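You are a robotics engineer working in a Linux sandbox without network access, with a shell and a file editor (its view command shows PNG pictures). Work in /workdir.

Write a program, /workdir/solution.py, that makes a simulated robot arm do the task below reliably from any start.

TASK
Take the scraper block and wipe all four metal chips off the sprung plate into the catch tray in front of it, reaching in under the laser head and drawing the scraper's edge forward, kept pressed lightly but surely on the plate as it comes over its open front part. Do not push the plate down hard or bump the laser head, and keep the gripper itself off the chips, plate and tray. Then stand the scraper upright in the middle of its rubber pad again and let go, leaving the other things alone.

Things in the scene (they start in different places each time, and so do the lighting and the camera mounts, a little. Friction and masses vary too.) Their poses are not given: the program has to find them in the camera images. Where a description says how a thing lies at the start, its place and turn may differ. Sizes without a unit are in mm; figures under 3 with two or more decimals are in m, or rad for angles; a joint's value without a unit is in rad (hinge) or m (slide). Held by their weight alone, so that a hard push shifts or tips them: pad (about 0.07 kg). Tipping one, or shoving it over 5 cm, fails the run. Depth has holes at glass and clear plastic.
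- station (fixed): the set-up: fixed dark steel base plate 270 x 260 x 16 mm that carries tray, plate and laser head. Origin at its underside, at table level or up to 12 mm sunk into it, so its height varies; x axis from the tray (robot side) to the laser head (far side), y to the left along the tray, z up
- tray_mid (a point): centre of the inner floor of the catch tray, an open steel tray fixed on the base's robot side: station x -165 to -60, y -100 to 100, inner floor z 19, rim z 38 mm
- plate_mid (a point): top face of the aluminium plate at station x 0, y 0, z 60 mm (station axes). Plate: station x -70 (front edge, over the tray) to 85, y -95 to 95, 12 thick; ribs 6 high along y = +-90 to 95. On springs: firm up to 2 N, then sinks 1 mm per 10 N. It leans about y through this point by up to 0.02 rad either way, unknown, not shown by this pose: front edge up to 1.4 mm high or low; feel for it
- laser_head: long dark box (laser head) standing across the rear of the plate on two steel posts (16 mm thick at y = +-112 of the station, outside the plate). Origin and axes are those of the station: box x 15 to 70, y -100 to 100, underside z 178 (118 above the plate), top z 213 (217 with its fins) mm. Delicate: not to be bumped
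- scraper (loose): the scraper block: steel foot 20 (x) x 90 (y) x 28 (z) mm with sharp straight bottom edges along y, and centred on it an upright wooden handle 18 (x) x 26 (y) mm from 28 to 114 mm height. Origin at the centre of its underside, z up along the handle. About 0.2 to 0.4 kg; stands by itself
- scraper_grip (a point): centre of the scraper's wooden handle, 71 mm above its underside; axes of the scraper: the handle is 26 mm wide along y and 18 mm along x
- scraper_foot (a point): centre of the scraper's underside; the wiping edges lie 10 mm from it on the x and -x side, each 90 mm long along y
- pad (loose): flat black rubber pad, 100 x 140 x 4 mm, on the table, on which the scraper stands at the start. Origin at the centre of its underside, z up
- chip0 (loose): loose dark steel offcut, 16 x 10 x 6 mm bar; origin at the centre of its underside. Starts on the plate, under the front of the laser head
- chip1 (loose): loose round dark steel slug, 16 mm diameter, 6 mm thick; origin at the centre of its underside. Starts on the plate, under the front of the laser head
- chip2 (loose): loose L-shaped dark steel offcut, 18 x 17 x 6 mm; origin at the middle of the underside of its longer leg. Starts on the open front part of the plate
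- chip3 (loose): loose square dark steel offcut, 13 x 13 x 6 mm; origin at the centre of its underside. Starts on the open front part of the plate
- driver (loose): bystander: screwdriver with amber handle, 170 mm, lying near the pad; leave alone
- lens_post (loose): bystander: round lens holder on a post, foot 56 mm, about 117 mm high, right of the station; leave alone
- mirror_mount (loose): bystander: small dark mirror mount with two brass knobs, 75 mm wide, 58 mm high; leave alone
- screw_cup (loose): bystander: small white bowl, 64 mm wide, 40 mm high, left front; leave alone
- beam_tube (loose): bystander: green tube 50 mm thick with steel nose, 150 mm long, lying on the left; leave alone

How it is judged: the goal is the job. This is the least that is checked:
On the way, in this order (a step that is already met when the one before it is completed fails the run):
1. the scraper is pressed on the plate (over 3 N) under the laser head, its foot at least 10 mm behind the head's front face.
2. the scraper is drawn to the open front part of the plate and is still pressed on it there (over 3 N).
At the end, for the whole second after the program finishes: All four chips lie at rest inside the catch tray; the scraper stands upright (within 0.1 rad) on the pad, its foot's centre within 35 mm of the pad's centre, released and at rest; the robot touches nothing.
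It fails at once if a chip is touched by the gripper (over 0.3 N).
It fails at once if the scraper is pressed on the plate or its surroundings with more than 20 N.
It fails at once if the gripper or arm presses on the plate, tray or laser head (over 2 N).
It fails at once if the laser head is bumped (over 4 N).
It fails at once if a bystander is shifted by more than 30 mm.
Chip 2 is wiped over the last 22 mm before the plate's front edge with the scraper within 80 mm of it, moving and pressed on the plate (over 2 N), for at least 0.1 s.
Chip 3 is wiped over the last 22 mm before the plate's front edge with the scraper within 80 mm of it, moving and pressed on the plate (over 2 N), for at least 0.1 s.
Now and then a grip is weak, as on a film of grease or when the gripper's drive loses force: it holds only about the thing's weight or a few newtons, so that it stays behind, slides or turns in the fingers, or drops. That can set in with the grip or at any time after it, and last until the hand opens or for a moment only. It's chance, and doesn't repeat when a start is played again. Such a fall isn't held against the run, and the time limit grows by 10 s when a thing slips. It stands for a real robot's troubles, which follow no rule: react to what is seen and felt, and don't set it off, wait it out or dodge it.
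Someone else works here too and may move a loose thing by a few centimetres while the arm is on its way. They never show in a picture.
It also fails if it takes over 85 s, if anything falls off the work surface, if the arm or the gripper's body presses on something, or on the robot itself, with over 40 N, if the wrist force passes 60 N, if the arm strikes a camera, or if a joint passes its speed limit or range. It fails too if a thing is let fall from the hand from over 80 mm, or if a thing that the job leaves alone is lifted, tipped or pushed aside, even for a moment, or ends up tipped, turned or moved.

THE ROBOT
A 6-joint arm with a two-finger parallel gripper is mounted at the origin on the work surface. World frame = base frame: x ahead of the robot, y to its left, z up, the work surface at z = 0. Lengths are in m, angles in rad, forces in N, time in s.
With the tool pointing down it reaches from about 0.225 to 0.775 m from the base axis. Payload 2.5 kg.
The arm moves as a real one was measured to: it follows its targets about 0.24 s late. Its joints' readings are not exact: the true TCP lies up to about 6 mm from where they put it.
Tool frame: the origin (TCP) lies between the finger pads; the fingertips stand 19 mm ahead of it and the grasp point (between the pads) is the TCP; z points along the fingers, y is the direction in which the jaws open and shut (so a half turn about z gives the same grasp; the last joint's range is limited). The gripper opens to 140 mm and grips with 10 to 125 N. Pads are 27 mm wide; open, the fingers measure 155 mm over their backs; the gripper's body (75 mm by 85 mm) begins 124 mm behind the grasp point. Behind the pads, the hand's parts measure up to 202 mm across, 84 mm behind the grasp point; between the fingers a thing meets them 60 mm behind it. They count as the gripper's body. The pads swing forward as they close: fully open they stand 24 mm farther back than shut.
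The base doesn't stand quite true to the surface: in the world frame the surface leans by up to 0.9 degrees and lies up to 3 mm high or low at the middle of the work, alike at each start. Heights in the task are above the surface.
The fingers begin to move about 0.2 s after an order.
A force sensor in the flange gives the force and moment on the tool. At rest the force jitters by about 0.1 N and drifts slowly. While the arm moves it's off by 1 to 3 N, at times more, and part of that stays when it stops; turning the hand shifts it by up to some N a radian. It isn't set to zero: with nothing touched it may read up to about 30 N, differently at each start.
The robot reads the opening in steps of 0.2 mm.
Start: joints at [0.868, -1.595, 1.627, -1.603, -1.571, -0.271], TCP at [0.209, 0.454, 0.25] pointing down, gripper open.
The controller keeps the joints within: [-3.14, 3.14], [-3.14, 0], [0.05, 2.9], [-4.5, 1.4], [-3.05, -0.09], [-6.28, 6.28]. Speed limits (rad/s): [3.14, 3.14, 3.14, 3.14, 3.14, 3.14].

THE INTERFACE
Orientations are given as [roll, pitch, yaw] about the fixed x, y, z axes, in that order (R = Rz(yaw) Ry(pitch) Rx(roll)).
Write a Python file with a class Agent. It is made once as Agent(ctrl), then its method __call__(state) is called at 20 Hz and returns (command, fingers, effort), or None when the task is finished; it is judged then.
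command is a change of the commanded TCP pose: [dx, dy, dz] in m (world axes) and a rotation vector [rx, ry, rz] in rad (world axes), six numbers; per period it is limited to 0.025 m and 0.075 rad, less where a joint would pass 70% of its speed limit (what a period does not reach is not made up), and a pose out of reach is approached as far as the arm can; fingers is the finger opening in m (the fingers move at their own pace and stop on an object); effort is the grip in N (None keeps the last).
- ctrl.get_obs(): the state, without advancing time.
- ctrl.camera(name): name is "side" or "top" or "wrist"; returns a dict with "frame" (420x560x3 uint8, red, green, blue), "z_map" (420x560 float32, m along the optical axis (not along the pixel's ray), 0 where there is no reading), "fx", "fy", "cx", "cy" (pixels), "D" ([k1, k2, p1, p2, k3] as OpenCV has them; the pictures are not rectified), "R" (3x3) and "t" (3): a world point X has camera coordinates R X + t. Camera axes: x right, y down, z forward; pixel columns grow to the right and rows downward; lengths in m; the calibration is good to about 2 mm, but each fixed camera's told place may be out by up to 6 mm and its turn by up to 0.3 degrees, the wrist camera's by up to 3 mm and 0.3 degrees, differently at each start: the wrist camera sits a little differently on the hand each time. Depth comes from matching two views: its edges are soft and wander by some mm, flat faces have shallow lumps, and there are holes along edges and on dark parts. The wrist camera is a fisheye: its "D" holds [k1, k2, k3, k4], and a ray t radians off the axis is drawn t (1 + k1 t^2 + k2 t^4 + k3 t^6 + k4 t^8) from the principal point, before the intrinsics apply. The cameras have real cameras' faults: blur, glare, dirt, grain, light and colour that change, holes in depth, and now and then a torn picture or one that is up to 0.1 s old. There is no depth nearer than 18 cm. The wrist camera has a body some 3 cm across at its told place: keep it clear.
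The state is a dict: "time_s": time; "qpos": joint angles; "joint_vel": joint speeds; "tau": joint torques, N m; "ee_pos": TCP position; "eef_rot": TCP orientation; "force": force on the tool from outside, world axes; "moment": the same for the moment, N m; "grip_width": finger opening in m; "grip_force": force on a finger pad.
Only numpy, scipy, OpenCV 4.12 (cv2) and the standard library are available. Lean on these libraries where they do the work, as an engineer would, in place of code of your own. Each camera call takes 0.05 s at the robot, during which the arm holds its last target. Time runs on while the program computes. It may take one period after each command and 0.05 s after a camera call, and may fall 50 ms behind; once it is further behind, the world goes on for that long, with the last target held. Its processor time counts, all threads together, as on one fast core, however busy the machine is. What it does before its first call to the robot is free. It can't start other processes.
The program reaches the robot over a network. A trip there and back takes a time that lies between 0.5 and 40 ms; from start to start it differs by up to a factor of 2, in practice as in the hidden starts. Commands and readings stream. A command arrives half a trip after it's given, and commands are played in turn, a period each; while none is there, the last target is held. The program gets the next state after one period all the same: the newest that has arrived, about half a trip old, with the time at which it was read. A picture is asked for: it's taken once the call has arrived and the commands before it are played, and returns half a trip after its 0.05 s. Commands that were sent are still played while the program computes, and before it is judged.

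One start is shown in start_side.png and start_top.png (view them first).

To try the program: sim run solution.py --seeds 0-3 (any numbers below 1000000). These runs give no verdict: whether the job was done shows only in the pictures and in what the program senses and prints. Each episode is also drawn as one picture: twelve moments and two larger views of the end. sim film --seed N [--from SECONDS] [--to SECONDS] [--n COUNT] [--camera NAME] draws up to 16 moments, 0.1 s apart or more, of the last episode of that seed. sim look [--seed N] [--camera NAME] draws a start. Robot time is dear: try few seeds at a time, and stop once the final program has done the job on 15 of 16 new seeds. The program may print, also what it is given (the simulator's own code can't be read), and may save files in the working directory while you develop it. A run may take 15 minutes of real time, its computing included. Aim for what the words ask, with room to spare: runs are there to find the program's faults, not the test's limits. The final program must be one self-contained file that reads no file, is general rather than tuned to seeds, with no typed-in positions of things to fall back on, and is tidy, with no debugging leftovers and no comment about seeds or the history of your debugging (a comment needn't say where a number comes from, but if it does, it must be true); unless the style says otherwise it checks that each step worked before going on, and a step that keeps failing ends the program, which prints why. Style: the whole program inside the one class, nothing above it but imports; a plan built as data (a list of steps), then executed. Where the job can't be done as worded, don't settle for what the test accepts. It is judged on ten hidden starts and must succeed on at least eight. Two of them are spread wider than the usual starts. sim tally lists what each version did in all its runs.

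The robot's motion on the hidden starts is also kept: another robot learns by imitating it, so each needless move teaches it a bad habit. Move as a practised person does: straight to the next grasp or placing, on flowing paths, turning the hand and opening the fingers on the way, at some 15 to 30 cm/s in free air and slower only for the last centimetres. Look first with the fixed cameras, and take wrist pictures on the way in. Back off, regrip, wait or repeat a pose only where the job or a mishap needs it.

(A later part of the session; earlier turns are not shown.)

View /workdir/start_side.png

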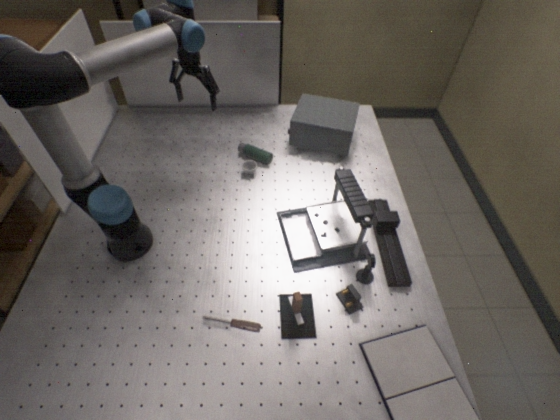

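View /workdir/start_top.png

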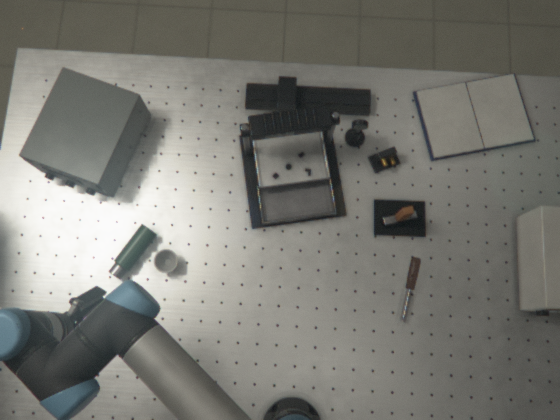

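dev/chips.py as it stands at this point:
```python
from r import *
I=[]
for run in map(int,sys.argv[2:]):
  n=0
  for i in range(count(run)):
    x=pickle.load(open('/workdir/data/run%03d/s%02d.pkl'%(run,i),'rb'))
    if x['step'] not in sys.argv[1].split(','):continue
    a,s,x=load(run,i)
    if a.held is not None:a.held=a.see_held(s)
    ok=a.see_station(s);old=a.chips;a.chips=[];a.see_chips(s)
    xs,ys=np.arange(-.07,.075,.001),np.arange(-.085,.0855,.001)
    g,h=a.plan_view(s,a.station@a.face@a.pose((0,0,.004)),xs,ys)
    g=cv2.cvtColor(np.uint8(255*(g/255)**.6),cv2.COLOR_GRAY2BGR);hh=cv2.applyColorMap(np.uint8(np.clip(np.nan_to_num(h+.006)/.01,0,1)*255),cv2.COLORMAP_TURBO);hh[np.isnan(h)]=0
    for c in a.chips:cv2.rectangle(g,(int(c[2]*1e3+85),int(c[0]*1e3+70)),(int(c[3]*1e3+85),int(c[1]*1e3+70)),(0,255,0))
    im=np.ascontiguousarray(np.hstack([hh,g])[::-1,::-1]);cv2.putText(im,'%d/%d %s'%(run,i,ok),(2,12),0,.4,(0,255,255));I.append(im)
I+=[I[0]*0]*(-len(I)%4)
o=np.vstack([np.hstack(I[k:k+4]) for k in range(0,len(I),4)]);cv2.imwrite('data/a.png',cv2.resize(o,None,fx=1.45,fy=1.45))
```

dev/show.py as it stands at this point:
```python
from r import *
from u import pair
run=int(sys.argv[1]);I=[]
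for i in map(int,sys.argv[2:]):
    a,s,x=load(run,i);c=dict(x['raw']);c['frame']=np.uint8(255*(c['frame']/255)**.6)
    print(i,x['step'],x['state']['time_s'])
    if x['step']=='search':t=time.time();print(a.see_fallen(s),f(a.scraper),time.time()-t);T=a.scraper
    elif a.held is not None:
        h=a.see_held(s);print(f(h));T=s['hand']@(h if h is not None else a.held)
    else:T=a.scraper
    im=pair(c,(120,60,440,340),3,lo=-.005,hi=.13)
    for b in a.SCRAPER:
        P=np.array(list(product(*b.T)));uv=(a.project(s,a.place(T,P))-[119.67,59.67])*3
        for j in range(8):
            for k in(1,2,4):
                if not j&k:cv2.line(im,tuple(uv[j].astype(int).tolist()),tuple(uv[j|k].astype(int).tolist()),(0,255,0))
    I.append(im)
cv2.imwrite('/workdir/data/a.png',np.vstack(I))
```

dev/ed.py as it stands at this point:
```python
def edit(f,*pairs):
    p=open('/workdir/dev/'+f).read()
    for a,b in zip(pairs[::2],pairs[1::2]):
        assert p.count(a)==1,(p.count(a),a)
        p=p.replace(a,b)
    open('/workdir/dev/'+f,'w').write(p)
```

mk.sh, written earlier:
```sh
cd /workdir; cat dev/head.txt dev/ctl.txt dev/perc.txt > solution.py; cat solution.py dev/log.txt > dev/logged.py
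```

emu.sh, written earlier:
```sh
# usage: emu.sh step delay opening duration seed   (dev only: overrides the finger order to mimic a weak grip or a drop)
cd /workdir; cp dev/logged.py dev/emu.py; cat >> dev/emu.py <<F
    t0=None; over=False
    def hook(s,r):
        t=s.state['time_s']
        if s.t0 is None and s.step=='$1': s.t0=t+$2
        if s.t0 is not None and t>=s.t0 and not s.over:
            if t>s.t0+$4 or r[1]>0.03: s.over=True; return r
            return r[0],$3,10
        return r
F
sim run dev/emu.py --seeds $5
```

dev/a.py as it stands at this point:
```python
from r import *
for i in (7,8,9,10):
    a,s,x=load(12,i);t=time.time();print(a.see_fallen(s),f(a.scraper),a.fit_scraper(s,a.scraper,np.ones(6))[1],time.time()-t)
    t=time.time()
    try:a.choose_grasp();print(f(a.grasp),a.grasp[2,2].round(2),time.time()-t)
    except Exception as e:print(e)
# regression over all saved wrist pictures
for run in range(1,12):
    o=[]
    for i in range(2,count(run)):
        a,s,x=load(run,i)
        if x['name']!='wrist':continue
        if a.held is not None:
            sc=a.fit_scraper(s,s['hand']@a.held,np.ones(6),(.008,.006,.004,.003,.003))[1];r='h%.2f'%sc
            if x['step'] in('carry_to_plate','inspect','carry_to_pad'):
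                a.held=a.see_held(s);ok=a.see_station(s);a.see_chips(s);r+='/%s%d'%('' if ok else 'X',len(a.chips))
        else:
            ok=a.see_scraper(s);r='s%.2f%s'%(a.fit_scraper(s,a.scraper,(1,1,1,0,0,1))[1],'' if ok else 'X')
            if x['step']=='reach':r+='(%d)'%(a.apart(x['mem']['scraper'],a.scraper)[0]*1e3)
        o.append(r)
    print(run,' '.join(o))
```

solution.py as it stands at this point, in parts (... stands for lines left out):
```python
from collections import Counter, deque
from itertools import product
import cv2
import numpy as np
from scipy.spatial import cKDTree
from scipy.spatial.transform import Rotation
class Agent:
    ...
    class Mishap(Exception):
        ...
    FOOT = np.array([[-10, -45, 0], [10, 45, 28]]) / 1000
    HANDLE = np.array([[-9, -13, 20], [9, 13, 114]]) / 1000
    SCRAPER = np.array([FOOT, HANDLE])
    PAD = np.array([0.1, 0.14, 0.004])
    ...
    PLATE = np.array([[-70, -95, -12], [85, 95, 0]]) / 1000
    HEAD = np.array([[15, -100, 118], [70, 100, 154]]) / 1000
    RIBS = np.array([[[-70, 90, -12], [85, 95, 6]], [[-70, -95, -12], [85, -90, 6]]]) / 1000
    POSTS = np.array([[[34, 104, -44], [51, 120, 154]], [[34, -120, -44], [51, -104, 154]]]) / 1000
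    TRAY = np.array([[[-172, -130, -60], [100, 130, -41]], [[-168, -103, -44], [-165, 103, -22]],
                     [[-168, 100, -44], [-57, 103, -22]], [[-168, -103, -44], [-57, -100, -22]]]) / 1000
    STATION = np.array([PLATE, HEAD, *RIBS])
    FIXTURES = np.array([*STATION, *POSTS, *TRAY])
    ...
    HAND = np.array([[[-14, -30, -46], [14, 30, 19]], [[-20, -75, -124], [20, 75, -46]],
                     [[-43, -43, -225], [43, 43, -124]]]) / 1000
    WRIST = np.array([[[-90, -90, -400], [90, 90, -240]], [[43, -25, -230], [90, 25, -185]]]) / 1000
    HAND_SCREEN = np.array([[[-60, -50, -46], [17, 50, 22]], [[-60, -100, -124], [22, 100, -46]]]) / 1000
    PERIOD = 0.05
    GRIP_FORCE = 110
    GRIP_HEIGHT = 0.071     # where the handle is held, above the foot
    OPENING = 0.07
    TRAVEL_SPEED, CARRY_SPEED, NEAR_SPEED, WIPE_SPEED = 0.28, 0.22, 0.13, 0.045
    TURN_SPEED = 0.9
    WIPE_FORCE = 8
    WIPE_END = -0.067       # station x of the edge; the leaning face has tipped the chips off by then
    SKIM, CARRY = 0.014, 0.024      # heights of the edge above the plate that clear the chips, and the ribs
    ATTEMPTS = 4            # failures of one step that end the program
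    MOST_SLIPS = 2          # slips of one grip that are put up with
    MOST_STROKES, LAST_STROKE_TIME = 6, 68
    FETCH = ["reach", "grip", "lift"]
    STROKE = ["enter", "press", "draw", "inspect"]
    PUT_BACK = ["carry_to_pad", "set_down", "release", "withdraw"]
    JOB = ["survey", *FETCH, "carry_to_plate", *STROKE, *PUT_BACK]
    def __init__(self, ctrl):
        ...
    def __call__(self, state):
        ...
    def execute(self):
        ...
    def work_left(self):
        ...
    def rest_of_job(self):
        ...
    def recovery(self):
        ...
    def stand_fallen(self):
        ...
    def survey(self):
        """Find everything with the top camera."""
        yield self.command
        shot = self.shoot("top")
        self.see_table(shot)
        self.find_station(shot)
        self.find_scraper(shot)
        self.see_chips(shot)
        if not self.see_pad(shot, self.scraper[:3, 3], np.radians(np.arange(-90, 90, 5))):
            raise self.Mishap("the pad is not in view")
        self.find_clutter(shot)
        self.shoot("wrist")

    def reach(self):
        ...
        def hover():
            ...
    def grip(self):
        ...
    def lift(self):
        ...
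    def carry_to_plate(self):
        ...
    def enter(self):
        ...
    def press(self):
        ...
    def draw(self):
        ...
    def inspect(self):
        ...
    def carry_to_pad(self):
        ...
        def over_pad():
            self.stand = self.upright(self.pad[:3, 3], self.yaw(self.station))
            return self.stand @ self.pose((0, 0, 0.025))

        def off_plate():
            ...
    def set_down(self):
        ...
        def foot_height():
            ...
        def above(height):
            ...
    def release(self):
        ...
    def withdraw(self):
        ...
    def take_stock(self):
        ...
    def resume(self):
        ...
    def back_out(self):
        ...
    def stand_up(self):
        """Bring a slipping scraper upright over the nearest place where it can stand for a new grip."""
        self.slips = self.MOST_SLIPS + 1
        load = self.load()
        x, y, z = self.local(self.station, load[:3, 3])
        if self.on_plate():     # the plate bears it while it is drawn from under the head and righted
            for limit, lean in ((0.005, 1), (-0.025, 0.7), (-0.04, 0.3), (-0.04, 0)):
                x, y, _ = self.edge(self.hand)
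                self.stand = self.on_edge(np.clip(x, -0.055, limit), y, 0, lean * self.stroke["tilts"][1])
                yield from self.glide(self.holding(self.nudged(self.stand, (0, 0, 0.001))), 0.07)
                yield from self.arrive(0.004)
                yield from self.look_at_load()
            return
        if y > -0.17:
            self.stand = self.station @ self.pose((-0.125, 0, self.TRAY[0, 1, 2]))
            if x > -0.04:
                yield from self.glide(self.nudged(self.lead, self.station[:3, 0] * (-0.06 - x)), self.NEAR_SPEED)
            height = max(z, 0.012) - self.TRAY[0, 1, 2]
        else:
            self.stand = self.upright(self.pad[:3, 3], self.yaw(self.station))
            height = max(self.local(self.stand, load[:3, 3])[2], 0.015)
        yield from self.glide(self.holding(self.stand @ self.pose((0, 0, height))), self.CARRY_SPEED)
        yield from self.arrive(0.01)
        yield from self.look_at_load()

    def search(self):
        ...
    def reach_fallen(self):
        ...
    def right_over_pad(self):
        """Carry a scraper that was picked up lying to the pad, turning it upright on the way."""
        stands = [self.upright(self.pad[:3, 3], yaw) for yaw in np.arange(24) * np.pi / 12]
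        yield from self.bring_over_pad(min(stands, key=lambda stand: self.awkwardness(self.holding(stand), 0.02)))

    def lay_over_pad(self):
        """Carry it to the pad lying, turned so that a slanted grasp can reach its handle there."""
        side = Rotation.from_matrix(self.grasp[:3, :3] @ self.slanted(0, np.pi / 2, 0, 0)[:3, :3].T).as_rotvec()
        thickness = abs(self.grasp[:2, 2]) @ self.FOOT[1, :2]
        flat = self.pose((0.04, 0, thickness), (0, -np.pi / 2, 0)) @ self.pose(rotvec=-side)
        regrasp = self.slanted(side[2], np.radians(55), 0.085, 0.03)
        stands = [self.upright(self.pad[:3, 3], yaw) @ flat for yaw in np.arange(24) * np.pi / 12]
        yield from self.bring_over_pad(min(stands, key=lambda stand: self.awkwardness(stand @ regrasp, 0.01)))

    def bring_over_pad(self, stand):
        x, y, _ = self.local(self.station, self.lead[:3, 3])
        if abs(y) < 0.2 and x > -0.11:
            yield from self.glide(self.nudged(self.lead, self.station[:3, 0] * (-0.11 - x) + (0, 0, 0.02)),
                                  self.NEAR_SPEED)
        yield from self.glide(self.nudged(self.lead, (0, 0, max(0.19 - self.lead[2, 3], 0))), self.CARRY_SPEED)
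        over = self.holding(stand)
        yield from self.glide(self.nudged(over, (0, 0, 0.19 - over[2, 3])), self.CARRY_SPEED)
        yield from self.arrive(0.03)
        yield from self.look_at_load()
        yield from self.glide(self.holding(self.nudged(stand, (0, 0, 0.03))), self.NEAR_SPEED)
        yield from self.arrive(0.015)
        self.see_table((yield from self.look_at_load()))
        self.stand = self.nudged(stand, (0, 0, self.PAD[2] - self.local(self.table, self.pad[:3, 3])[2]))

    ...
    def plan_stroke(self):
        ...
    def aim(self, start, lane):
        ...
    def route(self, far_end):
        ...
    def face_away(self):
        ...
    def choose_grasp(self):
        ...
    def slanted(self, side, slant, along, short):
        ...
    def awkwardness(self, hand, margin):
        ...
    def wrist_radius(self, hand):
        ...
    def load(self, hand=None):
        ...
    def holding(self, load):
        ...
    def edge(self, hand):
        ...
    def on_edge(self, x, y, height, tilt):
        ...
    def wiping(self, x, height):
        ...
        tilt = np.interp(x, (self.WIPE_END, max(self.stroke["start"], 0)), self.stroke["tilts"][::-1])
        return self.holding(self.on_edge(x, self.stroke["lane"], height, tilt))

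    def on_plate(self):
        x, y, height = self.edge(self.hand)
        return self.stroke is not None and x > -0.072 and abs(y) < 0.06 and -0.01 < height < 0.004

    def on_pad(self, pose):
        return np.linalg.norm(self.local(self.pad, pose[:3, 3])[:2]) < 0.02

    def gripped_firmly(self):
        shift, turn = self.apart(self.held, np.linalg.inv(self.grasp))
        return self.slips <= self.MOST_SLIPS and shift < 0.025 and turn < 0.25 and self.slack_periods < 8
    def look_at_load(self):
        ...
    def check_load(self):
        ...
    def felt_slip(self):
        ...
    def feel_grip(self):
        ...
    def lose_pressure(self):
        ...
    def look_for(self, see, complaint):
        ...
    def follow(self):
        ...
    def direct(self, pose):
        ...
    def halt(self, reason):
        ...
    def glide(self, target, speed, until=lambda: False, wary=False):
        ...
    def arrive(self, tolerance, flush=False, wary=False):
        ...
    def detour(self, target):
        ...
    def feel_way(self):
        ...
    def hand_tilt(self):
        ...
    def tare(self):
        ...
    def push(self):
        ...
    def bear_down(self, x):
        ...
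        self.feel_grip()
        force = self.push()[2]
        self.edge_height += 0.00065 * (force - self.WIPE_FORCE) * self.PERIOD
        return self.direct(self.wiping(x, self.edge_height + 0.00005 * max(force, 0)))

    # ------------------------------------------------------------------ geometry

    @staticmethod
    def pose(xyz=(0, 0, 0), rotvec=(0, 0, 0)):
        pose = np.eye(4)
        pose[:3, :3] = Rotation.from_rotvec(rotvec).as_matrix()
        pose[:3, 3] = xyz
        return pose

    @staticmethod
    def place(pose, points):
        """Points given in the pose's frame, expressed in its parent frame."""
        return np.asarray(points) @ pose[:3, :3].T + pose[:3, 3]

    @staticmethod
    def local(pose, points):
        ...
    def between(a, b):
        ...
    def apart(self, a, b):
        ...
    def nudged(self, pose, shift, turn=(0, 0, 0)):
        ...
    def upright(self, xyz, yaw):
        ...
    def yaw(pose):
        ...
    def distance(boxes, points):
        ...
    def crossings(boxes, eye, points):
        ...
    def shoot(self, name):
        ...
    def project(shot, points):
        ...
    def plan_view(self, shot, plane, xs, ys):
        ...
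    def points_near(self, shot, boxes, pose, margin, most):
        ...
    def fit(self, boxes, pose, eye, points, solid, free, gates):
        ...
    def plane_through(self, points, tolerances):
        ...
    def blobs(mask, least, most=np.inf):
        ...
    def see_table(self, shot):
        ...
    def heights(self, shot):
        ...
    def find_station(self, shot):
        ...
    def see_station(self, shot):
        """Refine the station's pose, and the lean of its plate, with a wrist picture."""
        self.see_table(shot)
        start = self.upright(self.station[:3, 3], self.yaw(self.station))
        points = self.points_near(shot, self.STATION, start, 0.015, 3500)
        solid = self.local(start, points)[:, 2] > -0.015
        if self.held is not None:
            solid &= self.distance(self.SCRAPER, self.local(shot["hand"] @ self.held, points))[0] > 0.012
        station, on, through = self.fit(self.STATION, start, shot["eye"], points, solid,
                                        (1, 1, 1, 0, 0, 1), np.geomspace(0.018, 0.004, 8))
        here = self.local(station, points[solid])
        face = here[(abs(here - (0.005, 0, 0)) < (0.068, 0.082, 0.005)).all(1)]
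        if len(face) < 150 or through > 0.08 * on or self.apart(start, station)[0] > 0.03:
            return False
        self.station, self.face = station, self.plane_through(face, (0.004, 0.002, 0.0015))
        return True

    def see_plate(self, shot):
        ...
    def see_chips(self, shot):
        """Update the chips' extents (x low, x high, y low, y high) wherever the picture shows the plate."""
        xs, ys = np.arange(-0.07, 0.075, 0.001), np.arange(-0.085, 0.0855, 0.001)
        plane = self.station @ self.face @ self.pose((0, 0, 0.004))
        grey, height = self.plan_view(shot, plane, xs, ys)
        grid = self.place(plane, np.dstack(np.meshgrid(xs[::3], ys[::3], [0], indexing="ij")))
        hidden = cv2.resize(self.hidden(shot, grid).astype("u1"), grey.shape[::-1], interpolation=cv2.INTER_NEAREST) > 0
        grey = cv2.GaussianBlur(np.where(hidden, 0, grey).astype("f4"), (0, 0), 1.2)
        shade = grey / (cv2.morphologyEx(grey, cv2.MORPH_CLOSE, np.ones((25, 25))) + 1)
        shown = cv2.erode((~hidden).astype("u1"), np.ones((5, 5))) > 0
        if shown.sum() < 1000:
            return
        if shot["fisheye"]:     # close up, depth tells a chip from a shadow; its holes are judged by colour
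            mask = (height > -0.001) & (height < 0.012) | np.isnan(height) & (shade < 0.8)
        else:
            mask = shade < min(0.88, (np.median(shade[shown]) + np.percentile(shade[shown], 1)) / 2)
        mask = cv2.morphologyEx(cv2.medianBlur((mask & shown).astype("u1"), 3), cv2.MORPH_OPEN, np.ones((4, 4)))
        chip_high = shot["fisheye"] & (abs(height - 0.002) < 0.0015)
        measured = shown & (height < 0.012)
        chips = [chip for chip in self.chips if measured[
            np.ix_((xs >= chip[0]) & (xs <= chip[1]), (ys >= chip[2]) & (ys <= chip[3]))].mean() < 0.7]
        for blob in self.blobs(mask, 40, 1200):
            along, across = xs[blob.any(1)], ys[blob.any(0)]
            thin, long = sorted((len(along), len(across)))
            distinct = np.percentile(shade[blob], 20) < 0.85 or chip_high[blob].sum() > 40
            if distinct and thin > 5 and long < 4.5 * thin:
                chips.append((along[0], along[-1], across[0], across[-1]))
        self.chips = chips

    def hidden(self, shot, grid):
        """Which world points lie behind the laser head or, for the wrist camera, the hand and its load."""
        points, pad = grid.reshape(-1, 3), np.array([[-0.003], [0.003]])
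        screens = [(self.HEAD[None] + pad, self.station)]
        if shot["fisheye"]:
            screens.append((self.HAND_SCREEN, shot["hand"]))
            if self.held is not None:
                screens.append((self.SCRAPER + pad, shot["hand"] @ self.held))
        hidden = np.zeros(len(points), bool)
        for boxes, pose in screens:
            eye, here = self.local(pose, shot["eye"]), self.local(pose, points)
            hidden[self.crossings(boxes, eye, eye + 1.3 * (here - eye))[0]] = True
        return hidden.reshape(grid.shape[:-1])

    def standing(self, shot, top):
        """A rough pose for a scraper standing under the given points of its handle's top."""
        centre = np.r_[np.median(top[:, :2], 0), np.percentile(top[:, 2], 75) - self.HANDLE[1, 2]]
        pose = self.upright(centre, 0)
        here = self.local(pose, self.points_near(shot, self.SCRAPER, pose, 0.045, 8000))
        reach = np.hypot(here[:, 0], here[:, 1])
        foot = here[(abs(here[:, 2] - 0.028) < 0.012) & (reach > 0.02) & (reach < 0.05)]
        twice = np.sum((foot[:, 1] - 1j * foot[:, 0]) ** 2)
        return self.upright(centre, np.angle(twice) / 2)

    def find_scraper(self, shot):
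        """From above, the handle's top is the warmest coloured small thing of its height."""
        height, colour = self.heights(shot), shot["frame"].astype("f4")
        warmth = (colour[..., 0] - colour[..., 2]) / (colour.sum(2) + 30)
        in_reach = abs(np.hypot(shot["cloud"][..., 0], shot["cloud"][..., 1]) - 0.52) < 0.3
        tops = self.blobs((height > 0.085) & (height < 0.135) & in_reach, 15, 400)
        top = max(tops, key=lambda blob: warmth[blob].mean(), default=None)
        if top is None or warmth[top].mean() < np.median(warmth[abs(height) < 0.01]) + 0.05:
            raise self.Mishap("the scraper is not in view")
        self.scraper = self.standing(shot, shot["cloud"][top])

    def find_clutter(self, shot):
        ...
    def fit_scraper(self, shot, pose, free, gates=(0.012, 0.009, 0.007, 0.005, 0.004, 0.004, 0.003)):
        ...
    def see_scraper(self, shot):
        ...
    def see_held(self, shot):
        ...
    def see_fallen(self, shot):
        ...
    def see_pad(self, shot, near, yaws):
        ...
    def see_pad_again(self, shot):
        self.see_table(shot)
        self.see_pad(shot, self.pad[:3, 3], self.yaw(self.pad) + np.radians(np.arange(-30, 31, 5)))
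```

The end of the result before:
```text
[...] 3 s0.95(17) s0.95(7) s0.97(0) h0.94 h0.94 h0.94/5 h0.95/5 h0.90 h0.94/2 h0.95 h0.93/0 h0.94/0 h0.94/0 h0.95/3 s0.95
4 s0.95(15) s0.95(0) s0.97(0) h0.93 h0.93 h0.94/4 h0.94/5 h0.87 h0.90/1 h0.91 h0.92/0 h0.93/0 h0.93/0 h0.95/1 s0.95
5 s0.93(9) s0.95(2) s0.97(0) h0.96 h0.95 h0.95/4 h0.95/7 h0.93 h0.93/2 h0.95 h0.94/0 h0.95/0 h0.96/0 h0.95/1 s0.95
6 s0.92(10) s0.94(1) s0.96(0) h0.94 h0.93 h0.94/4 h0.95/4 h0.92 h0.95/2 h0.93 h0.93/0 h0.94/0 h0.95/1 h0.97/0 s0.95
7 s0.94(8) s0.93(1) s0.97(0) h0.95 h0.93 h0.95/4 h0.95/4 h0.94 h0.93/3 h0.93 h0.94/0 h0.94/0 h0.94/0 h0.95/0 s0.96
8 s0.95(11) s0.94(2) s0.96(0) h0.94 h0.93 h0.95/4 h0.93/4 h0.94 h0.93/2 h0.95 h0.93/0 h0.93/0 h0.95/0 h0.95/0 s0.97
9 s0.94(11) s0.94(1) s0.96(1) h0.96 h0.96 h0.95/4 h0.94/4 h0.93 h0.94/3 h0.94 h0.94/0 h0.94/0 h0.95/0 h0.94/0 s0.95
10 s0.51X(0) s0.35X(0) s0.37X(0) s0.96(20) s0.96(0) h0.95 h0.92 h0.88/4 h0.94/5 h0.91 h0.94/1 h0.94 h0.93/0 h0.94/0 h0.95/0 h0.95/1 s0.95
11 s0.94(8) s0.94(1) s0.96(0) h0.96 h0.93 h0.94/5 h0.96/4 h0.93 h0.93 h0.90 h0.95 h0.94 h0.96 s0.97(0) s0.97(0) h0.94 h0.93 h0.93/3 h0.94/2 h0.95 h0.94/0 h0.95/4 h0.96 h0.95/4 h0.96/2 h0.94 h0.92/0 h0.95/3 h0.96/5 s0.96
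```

```bash
cd /workdir; python dev/chips.py carry_to_pad 1 2 3 4 5 6 7 8 9 10 11; cp data/a.png data/b.png; python dev/show.py 10 3 5
```

View /workdir/data/b.png

View /workdir/data/a.png

```text
3 reach 3.525
5 reach 3.7417
```

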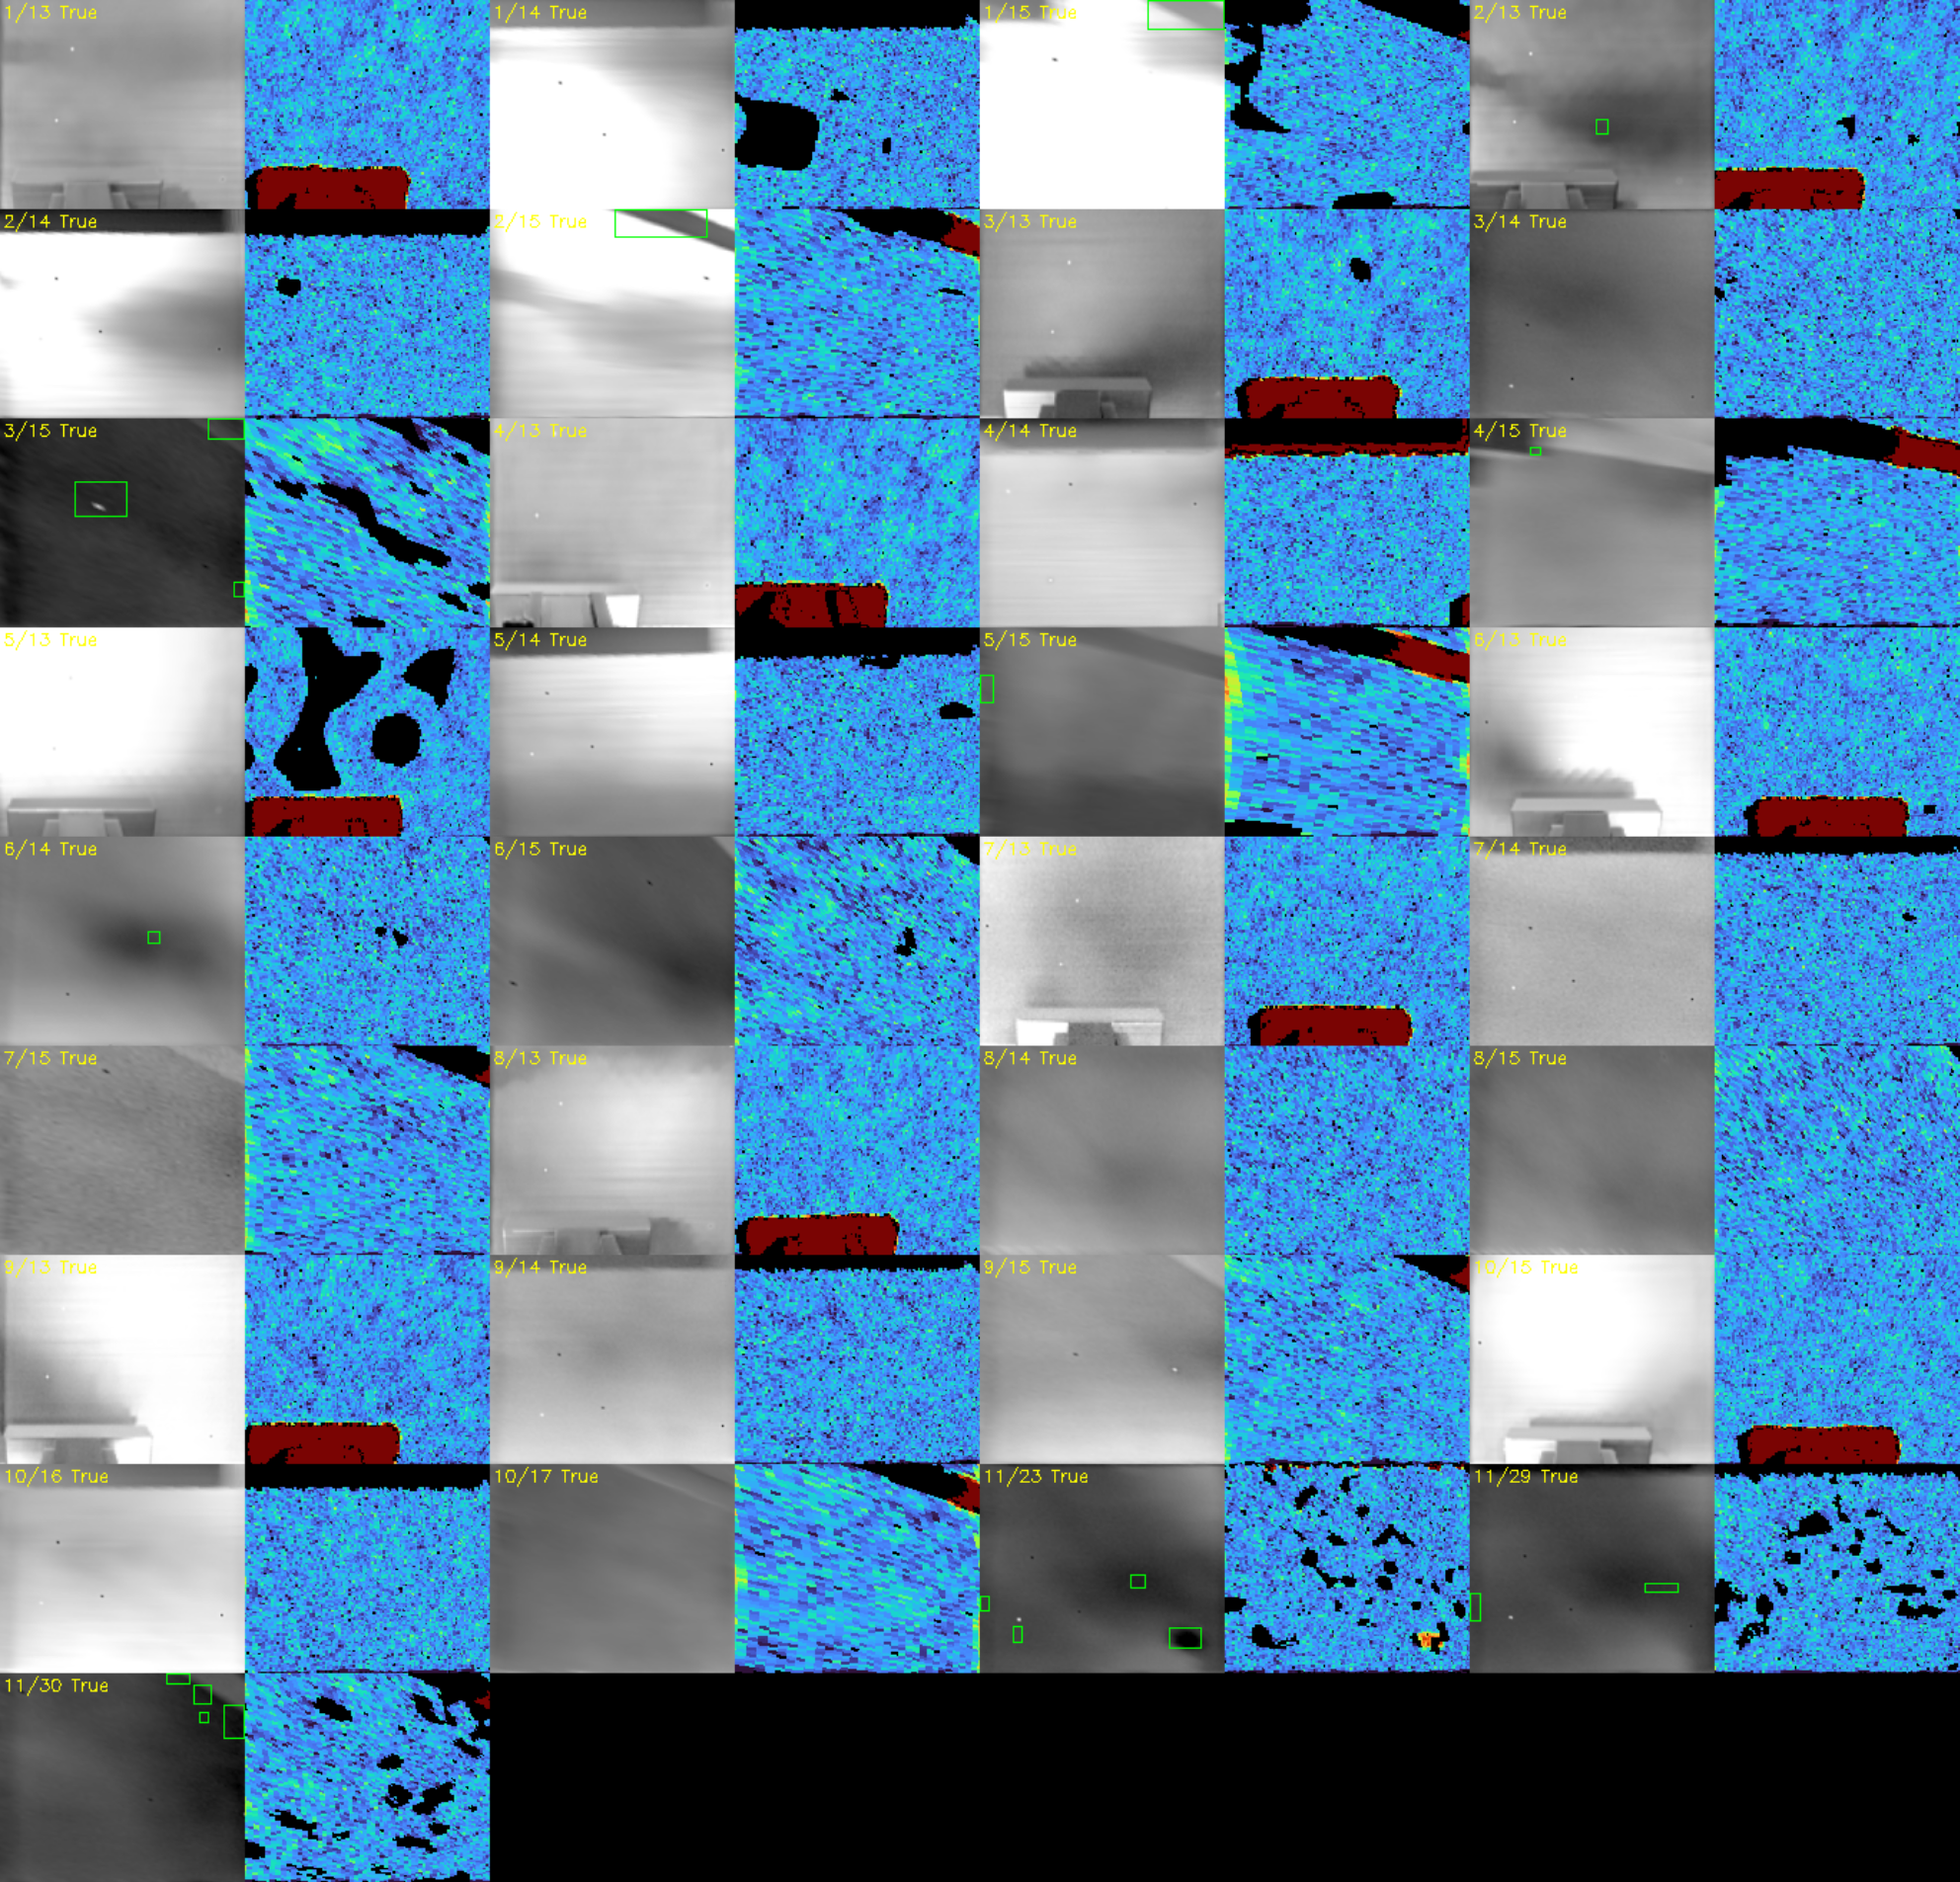

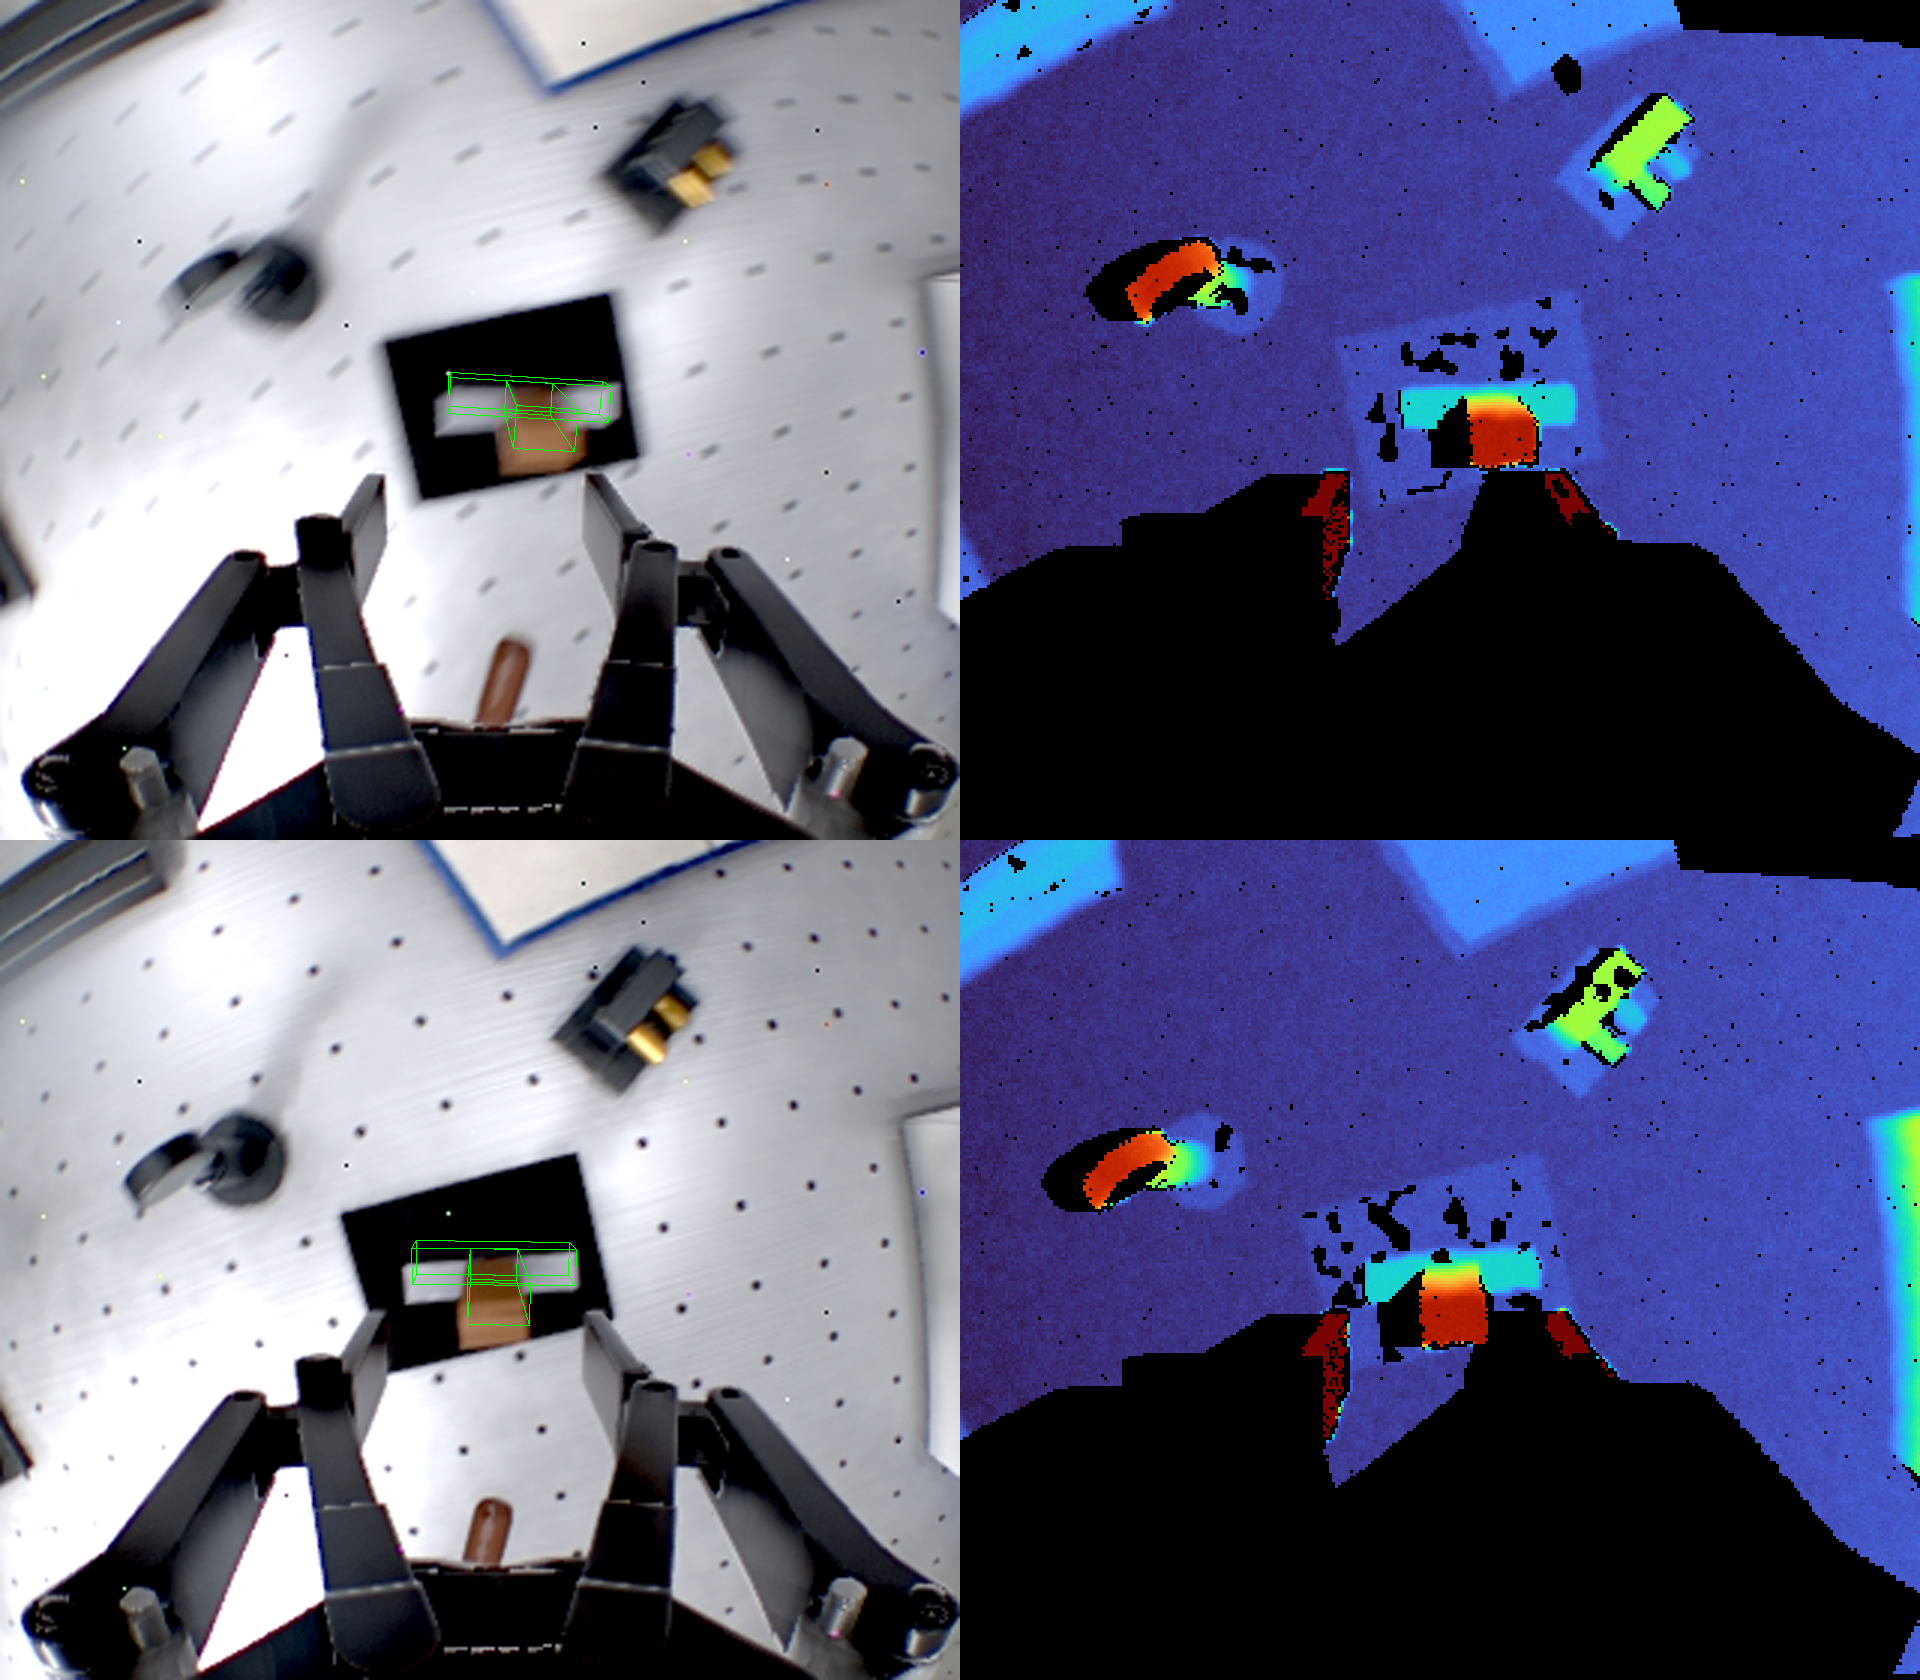

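```bash
cd /workdir; cp dev/a.py dev/reg.py; cat > dev/e4.py <<'E'
from ed import edit
edit('perc.txt',
"""        chip_high = shot["fisheye"] & (abs(height - 0.002) < 0.0015)
""","""        chip_high = abs(height - 0.002) < 0.002
""",
"""            distinct = np.percentile(shade[blob], 20) < 0.85 or chip_high[blob].sum() > 40
            if distinct and thin > 5 and long < 4.5 * thin:
""","""            dark = np.percentile(shade[blob], 20) < 0.85
            distinct = chip_high[blob].sum() > (15 if dark else 45) if shot["fisheye"] else dark
            if distinct and thin > 5 and long < 4.5 * thin:
""",
"(self.HEAD[None] + pad, self.station)","(np.array([self.HEAD, *self.POSTS]) + pad, self.station)",
"behind the laser head or,","behind the laser head and its posts or,",
"""        self.scraper = self.standing(shot, shot["cloud"][top])
""","""        self.scraper = self.at_height(self.standing(shot, shot["cloud"][top]), self.PAD[2])
""",
"""        self.see_table(shot)
        was = self.scraper
""","""        height = self.local(self.table, self.scraper[:3, 3])[2]
        self.see_table(shot)
        was = self.at_height(self.scraper, height)
""",
"""    @staticmethod
    def yaw(""",'''    def at_height(self, pose, height):
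        """The pose moved up or down to a height above the table."""
        return self.nudged(pose, (0, 0, height - self.local(self.table, pose[:3, 3])[2]))

    @staticmethod
    def yaw(''',
"""        centre = np.r_[np.median(top[:, :2], 0), np.percentile(top[:, 2], 75) - self.HANDLE[1, 2]]
""","""        centre = np.r_[np.median(top[:, :2], 0), np.percentile(top[:, 2], 75) - self.HANDLE[1, 2]]
        centre[2] += max(-self.local(self.table, centre)[2], 0)
""",
"""        self.see_pad(shot, self.pad""","""        self.pad = self.at_height(self.pad, self.PAD[2])
        self.see_pad(shot, self.pad""")
edit('ctl.txt',"""        self.see_table((yield from self.look_at_load()))
        self.stand = self.nudged(stand, (0, 0, self.PAD[2] - self.local(self.table, self.pad[:3, 3])[2]))
""","""        height = self.local(self.table, stand[:3, 3])[2]
        self.see_table((yield from self.look_at_load()))
        self.stand = self.at_height(stand, height)
""",
"""        stands = [self.upright(self.pad[:3, 3], yaw) for yaw""","""        stands = [self.on_pad_centre(yaw) for yaw""",
"stands = [self.upright(self.pad[:3, 3], yaw) @ flat","stands = [self.on_pad_centre(yaw) @ flat",
"""            self.stand = self.upright(self.pad[:3, 3], self.yaw(self.station))
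            return""","""            self.stand = self.on_pad_centre(self.yaw(self.station))
            return""",
"""            self.stand = self.upright(self.pad[:3, 3], self.yaw(self.station))
            height""","""            self.stand = self.on_pad_centre(self.yaw(self.station))
            height""",
"    def on_pad(self, pose):","""    def on_pad_centre(self, yaw):
        return self.at_height(self.upright(self.pad[:3, 3], yaw), self.PAD[2])

    def on_pad(self, pose):""")
edit('perc.txt',"        self.pad = self.at_height(self.pad, self.PAD[2])\n","")
E
cd dev; python e4.py; cd ..; sh dev/mk.sh; sed -i 's/^for i in (7,8,9,10)/for i in ()/; s/ok=a.see_scraper(s)/a.scraper=a.at_height(a.scraper,.004) if i<6 else a.scraper;ok=a.see_scraper(s)/' dev/reg.py; OMP_NUM_THREADS=1 OPENBLAS_NUM_THREADS=1 python dev/reg.py;  sh dev/emu.sh carry_to_plate 0.7 0.032 0.4 21
```

```text
1 s0.92(9) s0.93(1) s0.97(0) h0.96 h0.94 h0.95/4 h0.94/4 h0.95 h0.95/2 h0.94 h0.96/0 h0.94/0 h0.95/0 h0.96/0 s0.96
2 s0.94(8) s0.94(1) s0.96(0) h0.96 h0.94 h0.94/4 h0.94/5 h0.93 h0.94/1 h0.95 h0.92/0 h0.94/0 h0.95/0 h0.94/0 s0.96
3 s0.94(17) s0.95(7) s0.97(0) h0.94 h0.94 h0.94/5 h0.95/5 h0.90 h0.94/2 h0.95 h0.93/0 h0.94/0 h0.94/0 h0.95/0 s0.95
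4 s0.95(15) s0.95(0) s0.97(0) h0.93 h0.93 h0.94/4 h0.94/5 h0.87 h0.90/1 h0.91 h0.92/0 h0.93/0 h0.93/0 h0.95/0 s0.95
5 s0.93(9) s0.95(2) s0.97(0) h0.96 h0.95 h0.95/4 h0.95/7 h0.93 h0.93/2 h0.95 h0.94/0 h0.95/0 h0.96/0 h0.95/0 s0.95
6 s0.93(10) s0.94(1) s0.96(0) h0.94 h0.93 h0.94/4 h0.95/4 h0.92 h0.95/2 h0.93 h0.93/0 h0.94/0 h0.95/0 h0.97/0 s0.95
7 s0.93(8) s0.93(1) s0.97(0) h0.95 h0.93 h0.95/4 h0.95/4 h0.94 h0.93/3 h0.93 h0.94/0 h0.94/0 h0.94/0 h0.95/0 s0.96
8 s0.95(11) s0.94(2) s0.96(0) h0.94 h0.93 h0.95/4 h0.93/4 h0.94 h0.93/2 h0.95 h0.93/0 h0.93/0 h0.95/0 h0.95/0 s0.97
9 s0.93(13) s0.94(1) s0.96(1) h0.96 h0.96 h0.95/4 h0.94/4 h0.93 h0.94/3 h0.94 h0.94/0 h0.94/0 h0.95/0 h0.94/0 s0.95
10 s0.93(21) s0.93(20) s0.95(20) s0.96(20) s0.96(0) h0.95 h0.92 h0.88/4 h0.94/5 h0.91 h0.94/1 h0.94 h0.93/0 h0.94/0 h0.95/0 h0.95/0 s0.95
11 s0.94(8) s0.94(1) s0.96(0) h0.96 h0.93 h0.94/4 h0.96/4 h0.93 h0.93 h0.90 h0.95 h0.94 h0.96 s0.97(0) s0.97(0) h0.94 h0.93 h0.93/3 h0.94/2 h0.95 h0.94/0 h0.95/1 h0.96 h0.95/2 h0.96/1 h0.94 h0.92/0 h0.95/0 h0.96/0 s0.96
seed 21: ran (26.43 s, 0.99 s of it while the program computed)
  peaks (forces smoothed over 0.04 s; joint_speed as a share of its limit): {'wrist_N': 11.05, 'joint_speed': 0.25}
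  printed:
    /workdir/data/run013
      4.0-4.5 grip held [-0.5  0.9 71.3] [-0.002 -0.004  0.003]
    5.1 s, carry_to_plate: the fingers have lost their force
      5.1-5.5 take_stock ['stand_up', 'set_down', 'release', 'reach']
    6.2 s: the scraper slipped 23 mm, 0.17 rad
      5.5-6.2 stand_up [-175. -310.  -42.] [-0.13  0.1   0.99]
      6.2-7.5 set_down h 1.1 F 8.8
    7.9 s, reach: something is in the way
      7.9-7.9 take_stock ['search']
    11.9 s, search: the scraper is nowhere to be seen
      11.9-11.9 take_stock ['search']
    16.2 s, search: the scraper is nowhere to be seen
      16.2-16.2 take_stock ['search']
    20.6 s, search: the scraper is nowhere to be seen
      20.6-20.6 take_stock ['search']
    24.9 s, search: the scraper is nowhere to be seen
    Giving up: the step 'search' keeps failing.
seed 21 drawn, picture: /workdir/pics/film_23_21.png
1 run
```

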